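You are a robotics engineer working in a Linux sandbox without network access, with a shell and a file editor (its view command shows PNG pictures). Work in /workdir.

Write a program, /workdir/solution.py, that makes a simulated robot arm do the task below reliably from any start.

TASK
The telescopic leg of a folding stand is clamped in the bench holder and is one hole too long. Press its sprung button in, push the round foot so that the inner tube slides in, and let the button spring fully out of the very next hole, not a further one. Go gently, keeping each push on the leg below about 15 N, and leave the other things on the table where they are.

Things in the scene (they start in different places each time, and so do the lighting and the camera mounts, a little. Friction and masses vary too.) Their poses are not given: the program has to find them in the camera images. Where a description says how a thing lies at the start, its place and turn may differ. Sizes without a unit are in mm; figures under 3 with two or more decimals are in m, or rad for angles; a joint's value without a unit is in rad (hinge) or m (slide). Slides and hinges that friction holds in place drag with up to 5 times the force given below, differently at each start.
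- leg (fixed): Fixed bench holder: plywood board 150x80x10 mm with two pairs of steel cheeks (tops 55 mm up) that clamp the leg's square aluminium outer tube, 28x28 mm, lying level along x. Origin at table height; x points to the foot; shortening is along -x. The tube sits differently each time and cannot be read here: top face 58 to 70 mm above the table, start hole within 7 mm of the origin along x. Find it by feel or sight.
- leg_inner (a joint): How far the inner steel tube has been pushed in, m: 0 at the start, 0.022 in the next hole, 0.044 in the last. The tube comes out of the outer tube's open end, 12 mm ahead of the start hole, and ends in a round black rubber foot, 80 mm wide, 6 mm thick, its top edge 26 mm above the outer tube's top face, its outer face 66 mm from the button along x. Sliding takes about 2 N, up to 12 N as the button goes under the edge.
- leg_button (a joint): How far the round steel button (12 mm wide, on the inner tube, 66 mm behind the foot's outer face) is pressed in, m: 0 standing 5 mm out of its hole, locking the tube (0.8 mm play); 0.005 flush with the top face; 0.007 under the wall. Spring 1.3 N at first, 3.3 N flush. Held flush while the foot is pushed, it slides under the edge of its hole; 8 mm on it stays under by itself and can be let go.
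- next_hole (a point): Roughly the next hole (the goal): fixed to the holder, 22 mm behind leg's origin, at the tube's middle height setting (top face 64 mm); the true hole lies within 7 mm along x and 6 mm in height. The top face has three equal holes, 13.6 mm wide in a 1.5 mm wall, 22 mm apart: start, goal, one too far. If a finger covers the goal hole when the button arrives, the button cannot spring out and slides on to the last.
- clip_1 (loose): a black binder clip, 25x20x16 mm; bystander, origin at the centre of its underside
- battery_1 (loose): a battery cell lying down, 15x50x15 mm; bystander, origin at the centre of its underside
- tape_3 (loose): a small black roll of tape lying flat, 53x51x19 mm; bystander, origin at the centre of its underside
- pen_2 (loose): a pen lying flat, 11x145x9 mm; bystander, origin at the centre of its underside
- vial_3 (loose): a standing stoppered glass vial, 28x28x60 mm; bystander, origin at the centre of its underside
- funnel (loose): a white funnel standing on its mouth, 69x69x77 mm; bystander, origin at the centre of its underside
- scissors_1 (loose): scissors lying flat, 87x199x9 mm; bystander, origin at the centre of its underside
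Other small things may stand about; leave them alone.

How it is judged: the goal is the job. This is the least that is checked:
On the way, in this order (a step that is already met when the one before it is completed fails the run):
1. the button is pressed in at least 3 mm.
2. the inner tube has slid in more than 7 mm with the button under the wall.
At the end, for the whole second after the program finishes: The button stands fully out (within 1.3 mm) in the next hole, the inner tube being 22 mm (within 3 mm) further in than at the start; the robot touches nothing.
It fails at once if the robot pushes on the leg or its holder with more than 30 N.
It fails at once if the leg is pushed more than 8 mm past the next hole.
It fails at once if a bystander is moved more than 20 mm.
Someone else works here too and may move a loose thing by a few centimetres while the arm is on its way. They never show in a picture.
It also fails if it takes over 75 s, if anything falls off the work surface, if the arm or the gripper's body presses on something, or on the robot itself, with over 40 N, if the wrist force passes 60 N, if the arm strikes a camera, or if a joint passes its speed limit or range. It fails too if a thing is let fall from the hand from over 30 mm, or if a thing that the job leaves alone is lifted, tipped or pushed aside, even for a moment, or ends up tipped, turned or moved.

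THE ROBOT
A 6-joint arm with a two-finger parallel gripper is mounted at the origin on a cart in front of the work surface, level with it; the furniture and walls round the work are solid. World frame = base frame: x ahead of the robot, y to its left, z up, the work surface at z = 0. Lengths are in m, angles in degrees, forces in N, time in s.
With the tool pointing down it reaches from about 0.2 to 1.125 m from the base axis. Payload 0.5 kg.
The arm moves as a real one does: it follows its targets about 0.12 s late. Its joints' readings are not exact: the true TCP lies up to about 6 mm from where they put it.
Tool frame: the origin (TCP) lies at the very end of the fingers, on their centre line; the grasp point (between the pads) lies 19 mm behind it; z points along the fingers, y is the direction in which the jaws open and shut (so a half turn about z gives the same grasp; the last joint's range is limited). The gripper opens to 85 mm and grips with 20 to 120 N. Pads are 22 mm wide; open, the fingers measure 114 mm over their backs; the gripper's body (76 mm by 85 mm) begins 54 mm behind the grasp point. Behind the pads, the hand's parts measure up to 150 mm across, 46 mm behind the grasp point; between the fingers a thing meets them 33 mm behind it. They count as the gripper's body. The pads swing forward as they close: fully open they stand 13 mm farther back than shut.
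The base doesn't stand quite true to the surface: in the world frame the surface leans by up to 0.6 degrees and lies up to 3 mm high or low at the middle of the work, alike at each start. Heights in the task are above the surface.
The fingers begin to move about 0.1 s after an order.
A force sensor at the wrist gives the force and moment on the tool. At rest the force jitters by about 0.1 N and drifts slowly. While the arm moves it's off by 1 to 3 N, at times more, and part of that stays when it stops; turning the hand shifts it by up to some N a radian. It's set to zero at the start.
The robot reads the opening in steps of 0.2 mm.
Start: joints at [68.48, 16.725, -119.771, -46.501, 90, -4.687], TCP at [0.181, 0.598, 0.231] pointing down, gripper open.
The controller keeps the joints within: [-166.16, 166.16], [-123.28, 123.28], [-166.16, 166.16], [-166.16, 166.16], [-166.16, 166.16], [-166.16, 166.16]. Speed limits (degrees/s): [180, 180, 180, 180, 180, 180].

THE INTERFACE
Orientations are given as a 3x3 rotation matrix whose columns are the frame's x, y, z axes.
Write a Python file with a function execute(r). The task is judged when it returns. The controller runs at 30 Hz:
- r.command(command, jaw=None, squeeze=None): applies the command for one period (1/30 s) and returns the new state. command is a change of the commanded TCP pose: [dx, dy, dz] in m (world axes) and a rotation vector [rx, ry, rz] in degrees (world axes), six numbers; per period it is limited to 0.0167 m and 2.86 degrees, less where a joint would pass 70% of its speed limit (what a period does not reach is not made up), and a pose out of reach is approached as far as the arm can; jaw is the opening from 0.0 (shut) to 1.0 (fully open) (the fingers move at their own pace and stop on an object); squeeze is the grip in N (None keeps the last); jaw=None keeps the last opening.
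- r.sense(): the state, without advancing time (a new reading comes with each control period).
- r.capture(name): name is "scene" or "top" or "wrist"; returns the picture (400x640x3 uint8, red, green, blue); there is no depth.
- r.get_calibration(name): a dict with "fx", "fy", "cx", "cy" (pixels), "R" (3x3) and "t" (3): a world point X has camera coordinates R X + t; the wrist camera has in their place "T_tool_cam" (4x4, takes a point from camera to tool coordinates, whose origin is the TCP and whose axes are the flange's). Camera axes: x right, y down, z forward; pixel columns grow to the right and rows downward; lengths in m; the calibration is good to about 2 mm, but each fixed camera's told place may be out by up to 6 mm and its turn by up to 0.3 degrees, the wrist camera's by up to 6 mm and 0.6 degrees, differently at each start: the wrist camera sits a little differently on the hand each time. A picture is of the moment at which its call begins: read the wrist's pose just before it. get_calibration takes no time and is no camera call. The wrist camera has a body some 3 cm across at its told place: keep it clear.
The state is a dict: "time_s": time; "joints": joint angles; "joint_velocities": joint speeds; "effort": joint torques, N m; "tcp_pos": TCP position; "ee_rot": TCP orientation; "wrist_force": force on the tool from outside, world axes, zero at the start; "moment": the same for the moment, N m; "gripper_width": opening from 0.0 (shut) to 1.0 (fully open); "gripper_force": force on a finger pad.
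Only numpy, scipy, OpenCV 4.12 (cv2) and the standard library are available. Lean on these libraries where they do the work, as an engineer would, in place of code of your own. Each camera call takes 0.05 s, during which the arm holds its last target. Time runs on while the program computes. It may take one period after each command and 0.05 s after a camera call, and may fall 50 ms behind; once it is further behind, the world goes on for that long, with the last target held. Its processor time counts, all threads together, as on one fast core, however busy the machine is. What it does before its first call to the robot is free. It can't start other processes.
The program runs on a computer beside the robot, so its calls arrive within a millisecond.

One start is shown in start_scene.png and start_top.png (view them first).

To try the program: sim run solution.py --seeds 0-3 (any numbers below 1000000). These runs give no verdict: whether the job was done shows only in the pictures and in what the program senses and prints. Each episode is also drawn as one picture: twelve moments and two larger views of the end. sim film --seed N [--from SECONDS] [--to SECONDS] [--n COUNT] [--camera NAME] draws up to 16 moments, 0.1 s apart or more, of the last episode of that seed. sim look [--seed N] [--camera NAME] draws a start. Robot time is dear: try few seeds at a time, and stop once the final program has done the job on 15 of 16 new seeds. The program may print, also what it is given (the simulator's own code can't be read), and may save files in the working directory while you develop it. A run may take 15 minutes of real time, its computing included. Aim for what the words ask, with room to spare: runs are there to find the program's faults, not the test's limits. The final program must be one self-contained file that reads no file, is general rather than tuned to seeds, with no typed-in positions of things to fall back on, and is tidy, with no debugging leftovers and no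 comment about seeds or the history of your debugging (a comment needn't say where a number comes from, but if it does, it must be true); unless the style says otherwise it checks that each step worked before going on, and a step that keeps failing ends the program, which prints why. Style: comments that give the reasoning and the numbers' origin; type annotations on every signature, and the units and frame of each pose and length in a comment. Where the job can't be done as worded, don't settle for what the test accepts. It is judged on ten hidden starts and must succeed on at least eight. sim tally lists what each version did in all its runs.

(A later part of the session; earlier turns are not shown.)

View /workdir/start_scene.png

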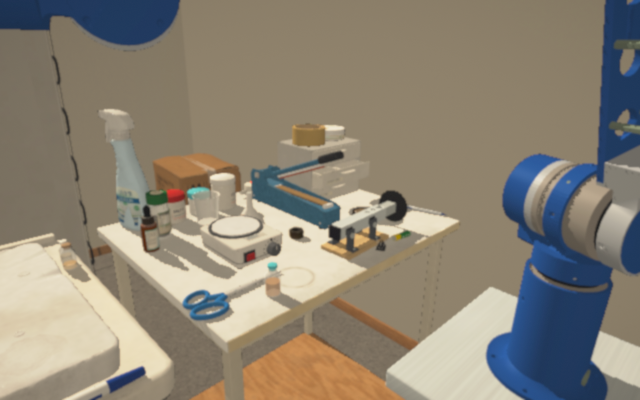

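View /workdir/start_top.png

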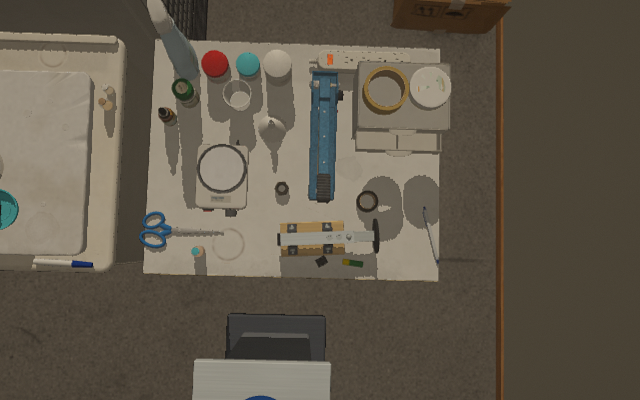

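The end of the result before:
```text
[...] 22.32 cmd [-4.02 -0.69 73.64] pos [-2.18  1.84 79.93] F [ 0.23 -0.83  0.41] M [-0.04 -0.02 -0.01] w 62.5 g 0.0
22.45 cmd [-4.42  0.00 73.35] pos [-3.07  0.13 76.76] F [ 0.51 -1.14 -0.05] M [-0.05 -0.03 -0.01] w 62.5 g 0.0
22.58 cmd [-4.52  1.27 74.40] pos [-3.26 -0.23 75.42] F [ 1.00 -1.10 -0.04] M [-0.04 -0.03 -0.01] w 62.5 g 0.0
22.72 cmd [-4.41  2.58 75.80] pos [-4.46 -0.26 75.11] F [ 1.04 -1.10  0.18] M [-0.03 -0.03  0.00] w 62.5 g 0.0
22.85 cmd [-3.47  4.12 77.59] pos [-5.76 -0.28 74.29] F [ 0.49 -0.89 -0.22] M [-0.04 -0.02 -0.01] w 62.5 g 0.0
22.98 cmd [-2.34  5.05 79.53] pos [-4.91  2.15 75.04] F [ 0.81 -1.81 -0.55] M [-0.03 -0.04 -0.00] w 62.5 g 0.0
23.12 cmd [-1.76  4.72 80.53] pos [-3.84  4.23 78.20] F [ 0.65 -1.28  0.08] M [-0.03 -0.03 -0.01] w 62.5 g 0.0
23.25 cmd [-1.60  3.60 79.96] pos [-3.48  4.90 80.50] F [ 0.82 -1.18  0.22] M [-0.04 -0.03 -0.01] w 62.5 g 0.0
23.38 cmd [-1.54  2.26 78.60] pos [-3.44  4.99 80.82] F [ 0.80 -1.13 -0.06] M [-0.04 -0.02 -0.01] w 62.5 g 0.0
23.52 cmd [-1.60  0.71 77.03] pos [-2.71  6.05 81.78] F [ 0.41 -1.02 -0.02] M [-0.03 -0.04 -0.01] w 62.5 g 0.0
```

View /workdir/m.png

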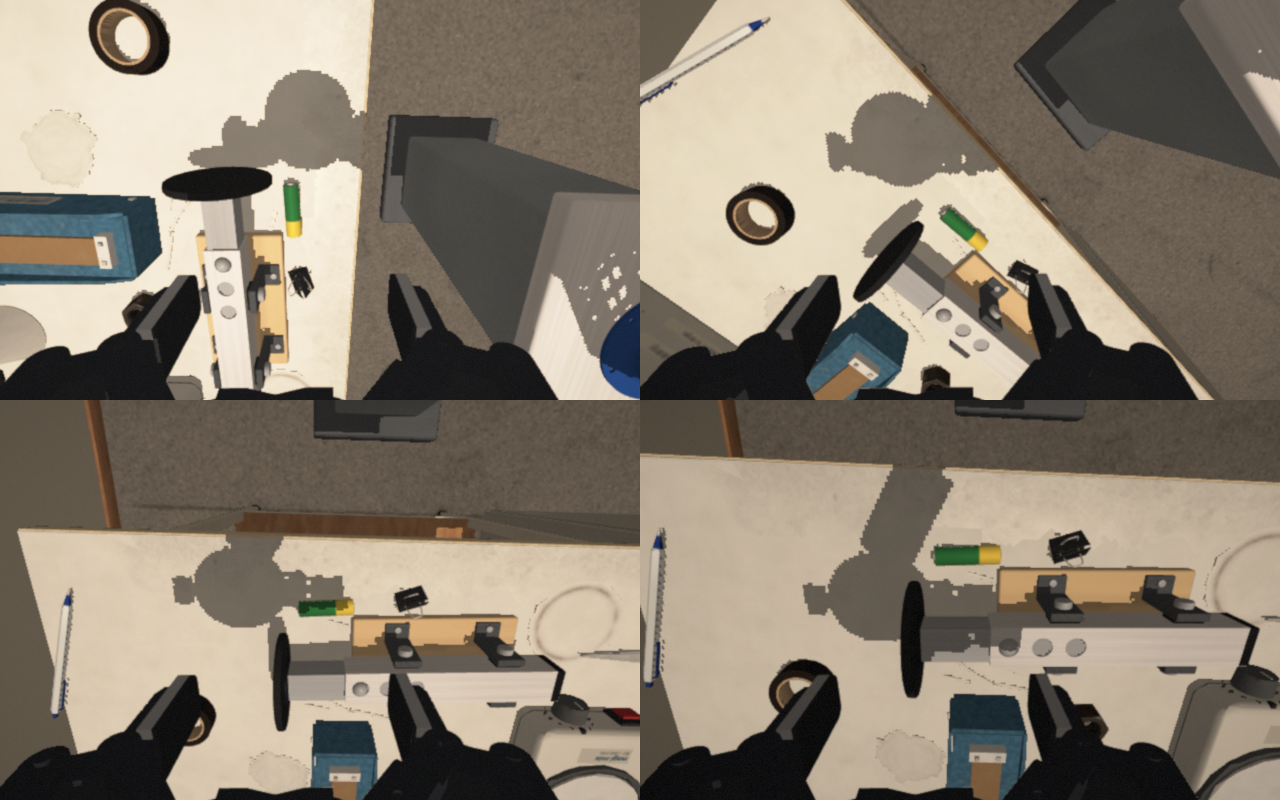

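```bash
cd /workdir; cat > dev/kin.py <<'E'
import pickle,numpy as np,sys
from scipy.optimize import least_squares
np.set_printoptions(precision=3,suppress=True,linewidth=190,floatmode='fixed')
log,pics=pickle.load(open('dev/log_84544.pkl','rb'))
Q=np.radians([s['joints'] for c,s in log]); P=np.array([s['tcp_pos'] for c,s in log]); C=np.array([c for c,s in log]); T=np.array([s['time_s'] for c,s in log]); E=np.array([s['effort'] for c,s in log])
print('sum',np.degrees(Q[:,1]-Q[:,2]+Q[:,3])[::80])
def fk(q,p):
    a=q[...,1]; b=a-q[...,2]; c=b+q[...,3]-np.pi/2
    r=p[0]+p[1]*np.sin(a)+p[2]*np.sin(b)+p[3]*np.cos(b)+p[4]*np.cos(c)-p[5]*np.sin(c)
    z=p[6]+p[1]*np.cos(a)+p[2]*np.cos(b)-p[3]*np.sin(b)-p[4]*np.sin(c)-p[5]*np.cos(c)
    d=p[7]+p[8]*(q[...,4]-np.pi/2)
    return np.stack([r*np.cos(q[...,0])-d*np.sin(q[...,0]),r*np.sin(q[...,0])+d*np.cos(q[...,0]),z],-1)
f=least_squares(lambda p:(fk(Q,p)-P).ravel(),[0,.5,.5,0,.05,.25,.2,.05,0]); print(f.x,np.abs(f.fun).max())
def ik(c,q):
    g=lambda x:np.array([x[0],x[1],x[2],np.pi/2-x[1]+x[2],np.pi/2,0])
    return g(least_squares(lambda x:fk(g(x),f.x)-c,q[:3]).x)
for i in range(0,len(T),3):
    if 10<T[i]<18.2:
        qc=ik(C[i]+(0,0,0.0009),Q[i]); k=np.searchsorted(T,15)
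        print('%.2f'%T[i],'qc',(qc-Q[k])[:4]*1e3,'q',(Q[i]-Q[k])[:4]*1e3,'eff',E[i,:4])
E
python3 dev/kin.py
```

```text
sum [90.147 89.766 90.107 89.887 89.977 90.188 89.352 90.005 89.727]
[0.000 0.557 0.459 0.000 0.147 0.212 0.242 0.051 0.212] 3.617659845855936e-07
10.08 qc [ -27.267 -104.531    2.419  106.229] q [ -25.675 -107.736    2.467  109.962] eff [ 4.293 -4.478  8.396 -3.054]
10.18 qc [-26.650 -99.403   2.411 101.092] q [ -25.670 -106.439    2.489  106.997] eff [ 5.153 -3.514  8.451 -2.893]
10.28 qc [-25.774 -92.101   2.433  93.813] q [ -25.333 -101.512    2.504  102.248] eff [ 4.538 -3.838  8.514 -2.819]
10.38 qc [-24.694 -83.075   2.516  84.869] q [-24.235 -94.128   2.517  95.292] eff [ 4.528 -4.019  8.470 -2.895]
10.48 qc [-23.465 -72.774   2.684  74.736] q [-23.022 -84.957   2.529  86.614] eff [ 4.591 -4.232  8.638 -2.842]
10.58 qc [-22.143 -61.650   2.954  63.882] q [-21.733 -74.564   2.959  76.743] eff [ 4.612 -4.615  7.902 -2.871]
10.68 qc [-20.781 -50.155   3.329  52.762] q [-20.402 -63.417   3.715  65.957] eff [ 4.515 -4.784  7.607 -2.849]
10.78 qc [-19.433 -38.743   3.799  41.820] q [-19.046 -51.929   3.948  54.986] eff [ 4.556 -5.184  7.604 -2.867]
10.88 qc [-18.151 -27.863   4.337  31.478] q [-17.719 -40.526   4.236  44.106] eff [ 4.578 -5.512  7.534 -2.831]
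10.98 qc [-16.988 -17.965   4.903  22.146] q [-16.450 -29.642   4.671  33.782] eff [ 4.513 -5.861  7.368 -2.911]
11.08 qc [-15.994  -9.496   5.446  14.219] q [-15.296 -19.702   5.178  24.421] eff [ 4.621 -6.298  7.200 -2.933]
11.18 qc [-15.222  -2.898   5.906   8.082] q [-14.301 -11.150   5.686  16.427] eff [ 4.514 -6.605  7.110 -2.843]
11.28 qc [-14.720   1.386   6.222   4.114] q [-13.523  -4.438   6.126  10.188] eff [ 4.538 -6.935  7.077 -2.835]
11.38 qc [-14.542   2.912   6.338   2.704] q [-12.999   0.011   6.426   6.088] eff [ 4.459 -7.252  6.986 -2.836]
11.48 qc [-15.177   4.698   6.257   0.837] q [-12.851   2.141   6.539   3.910] eff [ 4.139 -6.687  6.993 -2.839]
11.58 qc [-15.838   5.813   6.101  -0.434] q [-12.848   3.578   6.542   2.174] eff [ 2.959 -6.762  6.847 -2.871]
11.68 qc [-16.498   6.441   5.893  -1.270] q [-12.849   4.674   6.538   0.876] eff [ 1.830 -6.791  6.647 -2.791]
11.78 qc [-17.160   6.717   5.648  -1.791] q [-12.844   5.372   6.546  -0.008] eff [ 0.375 -6.759  6.340 -2.860]
11.88 qc [-17.822   6.796   5.362  -2.156] q [-12.844   5.722   6.541  -0.586] eff [-1.408 -6.884  5.958 -2.866]
11.98 qc [-18.486   6.798   5.031  -2.489] q [-12.852   5.850   6.544  -0.988] eff [-3.496 -6.777  5.426 -2.838]
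12.08 qc [-19.150   6.802   4.644  -2.879] q [-12.854   5.890   6.546  -1.342] eff [-5.436 -6.803  4.705 -2.735]
12.18 qc [-19.553   6.822   4.350  -3.193] q [-14.129   5.889   6.548  -1.733] eff [-4.692 -6.669  3.925 -2.826]
12.28 qc [-19.553   6.822   4.350  -3.193] q [-15.599   5.889   6.548  -1.998] eff [-4.514 -6.643  3.252 -2.800]
12.38 qc [-19.553   6.822   4.350  -3.193] q [-16.627   5.889   6.546  -2.052] eff [-4.475 -6.610  2.677 -2.867]
12.48 qc [-19.553   6.822   4.350  -3.193] q [-17.288   5.894   6.547  -2.064] eff [-4.544 -6.494  1.901 -2.854]
12.58 qc [-19.553   6.822   4.350  -3.193] q [-17.663   5.888   6.543  -2.061] eff [-4.549 -6.403  1.212 -2.883]
12.68 qc [-19.307   6.878   4.237  -3.363] q [-17.834   5.892   6.545  -2.062] eff [-4.509 -6.453  0.530 -2.855]
12.78 qc [-18.565   7.046   3.904  -3.865] q [-17.843   5.884   6.237  -2.065] eff [-3.578 -5.993  0.546 -2.935]
12.88 qc [-17.649   7.105   3.945  -3.881] q [-17.844   5.880   4.907  -2.699] eff [-2.166 -5.682  0.934 -2.888]
12.98 qc [-16.547   7.096   4.389  -3.428] q [-17.845   5.886   4.487  -2.842] eff [-0.100 -5.498  0.980 -2.807]
13.08 qc [-15.402   7.062   4.929  -2.855] q [-17.840   5.888   4.498  -2.847] eff [ 2.453 -5.306  1.221 -2.546]
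13.18 qc [-14.259   7.029   5.468  -2.282] q [-17.844   5.887   4.489  -2.840] eff [ 5.485 -5.128  1.788 -2.237]
13.28 qc [-13.134   6.987   5.974  -1.734] q [-16.616   5.888   4.491  -2.844] eff [ 4.722 -4.999  2.556 -1.772]
13.38 qc [-12.124   6.889   6.241  -1.370] q [-14.407   5.889   4.487  -2.844] eff [ 4.589 -4.876  3.340 -1.236]
13.48 qc [-11.267   6.714   6.191  -1.245] q [-12.213   5.888   4.495  -2.846] eff [ 4.448 -4.995  4.004 -0.745]
13.58 qc [-10.543   6.456   5.864  -1.314] q [-10.427   5.894   4.470  -1.875] eff [ 4.426 -5.445  4.475 -0.848]
13.68 qc [-9.846  5.994  5.497 -1.220] q [-9.090  5.889  4.497 -1.247] eff [ 4.458 -6.244  4.651 -0.806]
13.78 qc [-9.194  5.423  5.045 -1.100] q [-8.089  5.893  4.490 -0.777] eff [ 4.493 -7.533  4.809 -0.769]
13.88 qc [-8.570  4.762  4.538 -0.946] q [-7.320  5.889  4.491 -0.409] eff [ 4.492 -9.288  4.805 -0.790]
13.98 qc [-7.970  4.031  3.989 -0.763] q [-6.682  5.883  4.490 -0.100] eff [  4.473 -11.527   4.493  -0.746]
14.08 qc [-7.387  3.241  3.406 -0.556] q [-6.112  5.887  4.491  0.185] eff [  4.427 -14.406   4.086  -0.747]
14.18 qc [-6.816  2.397  2.803 -0.316] q [-5.575  5.887  4.496  0.457] eff [  4.573 -17.840   3.388  -0.752]
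14.28 qc [-6.252  1.502  2.188 -0.036] q [-5.034  5.888  4.490  0.745] eff [  4.494 -21.938   2.539  -0.802]
14.38 qc [-5.702  0.550  1.550  0.278] q [-4.496  5.886  4.492  1.047] eff [  4.476 -26.630   1.469  -0.813]
14.48 qc [-5.163 -0.450  0.889  0.618] q [-3.961  5.240  4.491  1.476] eff [  4.495 -27.608   0.126  -0.788]
14.58 qc [-4.663 -0.795  0.079  0.152] q [-3.430  2.690  3.207  1.501] eff [  4.469 -26.678   0.695  -0.786]
14.68 qc [-3.967 -0.094 -0.417 -1.044] q [-2.883  0.631  1.456  1.496] eff [  4.515 -26.250   0.878  -1.007]
14.78 qc [-3.062  1.197 -0.519 -2.438] q [-2.206  0.004  0.428  1.502] eff [  4.612 -26.177   0.871  -1.578]
14.88 qc [-2.043  2.503 -0.372 -3.597] q [-1.342  0.001  0.009  1.503] eff [  4.529 -24.038   0.871  -2.466]
14.98 qc [-1.026  3.742 -0.221 -4.684] q [-0.344  0.013 -0.057  1.015] eff [  4.470 -21.302   0.883  -2.973]
15.08 qc [-0.168  5.133 -0.428 -6.283] q [ 0.498  0.029 -0.093 -1.204] eff [  5.288 -17.585   0.908  -3.063]
15.18 qc [ 0.540  6.740 -0.982 -8.444] q [ 1.018  0.031 -0.089 -3.431] eff [  5.459 -12.673   0.562  -3.024]
15.28 qc [  1.076   8.639  -1.939 -11.299] q [ 1.573  0.046 -0.800 -6.040] eff [ 5.673 -6.333  0.923 -3.069]
15.38 qc [  1.578  10.670  -2.980 -14.372] q [  2.192   1.387  -1.612 -10.219] eff [ 5.777 -5.160  0.673 -2.524]
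15.48 qc [  1.979  12.112  -4.185 -17.019] q [  2.887   4.523  -1.733 -14.020] eff [ 5.692 -5.385 -0.352 -2.262]
15.58 qc [  1.796  12.266  -5.139 -18.127] q [  3.582   7.718  -2.414 -16.528] eff [ 5.337 -5.814 -0.814 -2.101]
15.68 qc [  0.464  11.271  -5.175 -17.168] q [  3.653   9.346  -2.951 -18.099] eff [ 4.292 -5.363 -1.460 -1.736]
15.78 qc [ -0.863   9.798  -4.973 -15.493] q [  3.655   9.508  -3.048 -18.156] eff [ 2.093 -6.066 -2.039 -1.094]
15.88 qc [ -2.192   8.295  -4.724 -13.742] q [  3.652   9.501  -3.120 -18.193] eff [-0.417 -8.682 -2.287  0.034]
15.98 qc [ -3.514   6.790  -4.426 -11.938] q [  3.623   9.489  -3.115 -17.115] eff [ -3.558 -12.035  -2.520   0.672]
16.08 qc [-4.777  5.064 -3.804 -9.589] q [  3.102   9.508  -3.141 -14.596] eff [ -3.318 -14.857  -2.189   0.452]
16.18 qc [-5.776  2.948 -2.562 -6.232] q [  2.090   9.544  -3.313 -10.784] eff [ -3.964 -20.056  -1.502   0.249]
16.28 qc [-6.358  0.254 -0.362 -1.338] q [ 0.311  9.575 -3.484 -5.551] eff [ -4.039 -28.219   0.064  -0.295]
16.38 qc [-6.466 -2.861  2.933  5.072] q [-1.380  7.062 -3.737  0.837] eff [ -4.457 -27.948   2.971  -0.799]
16.48 qc [-6.151 -4.934  6.697 10.909] q [-2.604  2.081 -3.732  6.467] eff [ -4.517 -26.770   7.596  -0.737]
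16.58 qc [-5.487 -5.099 10.088 14.464] q [-3.246 -2.285 -0.361 11.774] eff [ -4.529 -26.021   7.413  -0.781]
16.68 qc [-4.558 -3.371 11.087 13.736] q [-3.332 -4.370  5.646 14.812] eff [ -4.007 -25.736   6.679  -0.782]
16.78 qc [-3.619 -0.637  9.134  9.049] q [-3.339 -4.455  8.815 15.092] eff [ -2.777 -22.472   6.454  -1.404]
16.88 qc [-2.676  2.355  6.094  3.017] q [-3.336 -4.449  8.933 14.785] eff [ -1.229 -16.148   5.234  -3.078]
16.98 qc [-1.715  5.656  2.551 -3.826] q [-3.338 -4.453  8.935  7.503] eff [ 0.782 -7.963  2.345 -2.829]
17.08 qc [ -0.464   9.124  -1.916 -11.762] q [-3.333 -3.266  8.109 -0.648] eff [ 3.442 -4.906 -0.067 -2.718]
17.18 qc [  0.812  12.497  -6.185 -19.404] q [-3.054  1.634  2.627 -8.635] eff [ 5.045 -6.046  0.656 -2.825]
17.28 qc [  1.641  13.702  -7.871 -22.294] q [ -1.162   7.172  -3.253 -15.947] eff [ 4.656 -7.165  1.008 -2.871]
17.38 qc [  1.665  12.400  -6.853 -19.975] q [  0.849  10.552  -6.252 -19.230] eff [ 4.407 -7.663  1.055 -2.827]
17.48 qc [  1.163   9.955  -4.742 -15.419] q [  1.737  10.966  -6.307 -19.628] eff [ 5.275 -9.039  1.715 -1.910]
17.58 qc [  0.641   7.471  -2.591 -10.784] q [  1.806  10.932  -6.222 -19.203] eff [  5.544 -13.976   3.728  -0.360]
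17.68 qc [ 0.140  4.888 -0.330 -5.940] q [  1.763  10.886  -5.145 -14.742] eff [  5.322 -20.170   4.502   0.176]
17.78 qc [-0.312  1.794  2.146 -0.369] q [ 1.765 10.860 -2.892 -7.390] eff [  4.980 -27.146   5.244  -0.128]
17.88 qc [-0.773 -1.587  4.701  5.567] q [ 1.764  8.374 -0.922  1.009] eff [  4.579 -29.350   6.502  -1.039]
17.98 qc [-1.306 -3.993  6.970 10.242] q [1.889 3.542 1.413 6.377] eff [  3.628 -27.312   7.336  -0.750]
18.08 qc [-2.218 -4.042  7.412 10.732] q [ 1.885 -1.315  4.926 10.259] eff [  2.100 -25.864   6.734  -0.761]
18.18 qc [-3.166 -2.053  5.878  7.208] q [ 1.884 -3.434  6.507 11.177] eff [  0.062 -25.728   6.630  -0.915]
```

```bash
cd /workdir; cp dev/log_84544.pkl dev/hunt.pkl; cat > dev/kin2.py <<'E'
exec(open('dev/kin.py').read().split("for i in range(0,len(T),3)")[0])
from scipy.signal import lfilter
m=T>10; F=np.array([s['wrist_force'] for c,s in log])[m]
QC=np.array([ik(c+(0,0,0.0009),q) for c,q in zip(C[m],Q[m])]); Qm=Q[m]; Em=E[m]; Tm=T[m]
for j in range(4):
    best=None
    for d in (0,1,2,3):
      for a in (0,.3,.5,.6,.7):
        qc=np.r_[[QC[0,j]]*d,QC[:len(QC)-d,j]]; qc=lfilter([1-a],[1,-a],qc-qc[0])+qc[0]
        e=qc-Qm[:,j]; v=np.abs(np.gradient(Qm[:,j]))<4e-5
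        A=np.c_[np.diff(e),e[1:]/30,np.ones(len(e)-1)/30]; y=np.diff(Em[:,j]); k=v[1:]&v[:-1]
        x,res=np.linalg.lstsq(A[k],y[k],rcond=None)[:2]
        if best is None or res[0]<best[0]: best=(res[0],d,a,x,e,k.sum())
    print(j,best[:4],best[5])
    if j<2:
        I=Em[:,j]-best[3][0]*best[4]
        for i in range(45,260,4): print('  %.2f e %.2f I %.2f F %.1f'%(Tm[i],best[4][i]*1e3,I[i],np.linalg.norm(F[i]-F[50])))
E
python3 dev/kin2.py
```

```text
sum [90.147 89.766 90.107 89.887 89.977 90.188 89.352 90.005 89.727]
[0.000 0.557 0.459 0.000 0.147 0.212 0.242 0.051 0.212] 3.617659845855936e-07
0 (np.float64(0.7740806783438617), 1, 0, array([ 944.285, 4208.594,    7.444])) 160
  11.52 e -2.33 I 5.90 F 0.4
  11.65 e -3.21 I 5.24 F 0.2
  11.78 e -4.09 I 4.24 F 0.2
  11.92 e -4.98 I 2.55 F 0.3
  12.05 e -5.86 I 0.43 F 0.4
  12.18 e -5.42 I 0.43 F 0.3
  12.32 e -3.56 I -1.09 F 0.5
  12.45 e -2.45 I -2.17 F 0.3
  12.58 e -1.89 I -2.76 F 0.4
  12.72 e -1.46 I -2.88 F 0.5
  12.85 e -0.45 I -2.24 F 0.4
  12.98 e 0.92 I -0.97 F 0.2
  13.12 e 2.44 I 1.10 F 0.2
  13.25 e 3.34 I 1.66 F 0.2
  13.38 e 1.96 I 2.74 F 0.4
  13.52 e 0.30 I 4.15 F 0.6
  13.65 e -0.81 I 5.19 F 0.5
  13.78 e -1.32 I 5.74 F 0.1
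  13.92 e -1.47 I 5.94 F 0.4
  14.05 e -1.47 I 5.85 F 0.4
  14.18 e -1.43 I 5.93 F 0.2
  14.32 e -1.40 I 5.85 F 0.2
  14.45 e -1.38 I 5.91 F 0.6
  14.58 e -1.41 I 5.80 F 0.6
  14.72 e -1.29 I 5.81 F 0.4
  14.85 e -1.08 I 5.56 F 0.5
  14.98 e -1.01 I 5.43 F 0.7
  15.12 e -0.80 I 6.22 F 2.1
  15.25 e -0.64 I 6.49 F 3.2
  15.38 e -0.78 I 6.51 F 3.2
  15.52 e -1.15 I 6.68 F 3.0
  15.65 e -2.30 I 7.06 F 4.6
  15.78 e -4.07 I 5.94 F 5.2
  15.92 e -5.84 I 4.12 F 5.6
  16.05 e -7.32 I 3.71 F 6.5
  16.18 e -7.57 I 3.19 F 4.1
  16.32 e -6.05 I 1.49 F 1.7
  16.45 e -4.15 I -0.53 F 0.5
  16.58 e -2.53 I -2.14 F 0.7
  16.72 e -1.22 I -2.46 F 0.7
  16.85 e 0.03 I -1.82 F 0.5
  16.98 e 1.29 I -0.44 F 0.3
  17.12 e 2.87 I 1.93 F 0.8
  17.25 e 3.04 I 1.79 F 0.3
  17.38 e 0.90 I 3.56 F 0.7
  17.52 e -0.63 I 6.11 F 2.2
  17.65 e -1.31 I 6.65 F 4.8
  17.78 e -1.93 I 6.80 F 4.0
  17.92 e -2.57 I 6.67 F 2.8
  18.05 e -3.47 I 6.06 F 0.2
  18.18 e -4.73 I 4.53 F 0.5
  18.32 e -6.00 I 2.51 F 0.6
  18.45 e -6.86 I 1.59 F 0.4
  18.58 e -5.22 I 0.29 F 0.4
1 (np.float64(3.097187609905092), 0, 0.3, array([1209.181, 5696.226,   -4.421])) 195
  11.52 e 2.28 I -9.45 F 0.4
  11.65 e 1.82 I -8.99 F 0.2
  11.78 e 1.31 I -8.35 F 0.2
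  11.92 e 1.01 I -7.94 F 0.3
  12.05 e 0.91 I -7.88 F 0.4
  12.18 e 0.93 I -7.79 F 0.3
  12.32 e 0.94 I -7.65 F 0.5
  12.45 e 0.93 I -7.56 F 0.3
  12.58 e 0.93 I -7.53 F 0.4
  12.72 e 1.02 I -7.43 F 0.5
  12.85 e 1.19 I -7.16 F 0.4
  12.98 e 1.21 I -6.96 F 0.2
  13.12 e 1.16 I -6.57 F 0.2
  13.25 e 1.12 I -6.38 F 0.2
  13.38 e 1.02 I -6.10 F 0.4
  13.52 e 0.78 I -6.07 F 0.6
  13.65 e 0.34 I -6.26 F 0.5
  13.78 e -0.39 I -7.07 F 0.1
  13.92 e -1.26 I -8.46 F 0.4
  14.05 e -2.27 I -10.64 F 0.4
  14.18 e -3.37 I -13.77 F 0.2
  14.32 e -4.57 I -17.90 F 0.2
  14.45 e -5.78 I -21.51 F 0.6
  14.58 e -3.47 I -22.48 F 0.6
  14.72 e -0.11 I -26.07 F 0.4
  14.85 e 1.88 I -27.10 F 0.5
  14.98 e 3.55 I -25.60 F 0.7
  15.12 e 5.39 I -22.62 F 2.1
  15.25 e 7.66 I -17.90 F 3.2
  15.38 e 9.00 I -16.04 F 3.2
  15.52 e 6.52 I -13.30 F 3.0
  15.65 e 2.80 I -8.72 F 4.6
  15.78 e 0.50 I -6.67 F 5.2
  15.92 e -1.49 I -7.90 F 5.6
  16.05 e -3.59 I -9.58 F 6.5
  16.18 e -6.28 I -12.46 F 4.1
  16.32 e -9.56 I -16.63 F 1.7
  16.45 e -7.93 I -17.57 F 0.5
  16.58 e -2.85 I -22.58 F 0.7
  16.72 e 1.61 I -27.63 F 0.7
  16.85 e 5.38 I -25.00 F 0.5
  16.98 e 9.62 I -19.59 F 0.3
  17.12 e 11.69 I -19.48 F 0.8
  17.25 e 7.94 I -16.35 F 0.3
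  17.38 e 2.09 I -10.18 F 0.7
  17.52 e -1.49 I -8.81 F 2.2
  17.65 e -4.72 I -12.21 F 4.8
  17.78 e -8.61 I -16.74 F 4.0
  17.92 e -9.16 I -17.75 F 2.8
  18.05 e -4.32 I -20.92 F 0.2
  18.18 e 1.06 I -27.01 F 0.5
  18.32 e 4.60 I -25.59 F 0.6
  18.45 e 8.61 I -21.02 F 0.4
  18.58 e 11.98 I -19.33 F 0.4
2 (np.float64(0.7072795077480141), 1, 0.3, array([ 602.782, 3240.903,    0.711])) 189
3 (np.float64(0.30341518626521247), 1, 0.6, array([ 316.967, 1512.129,    1.709])) 86
```

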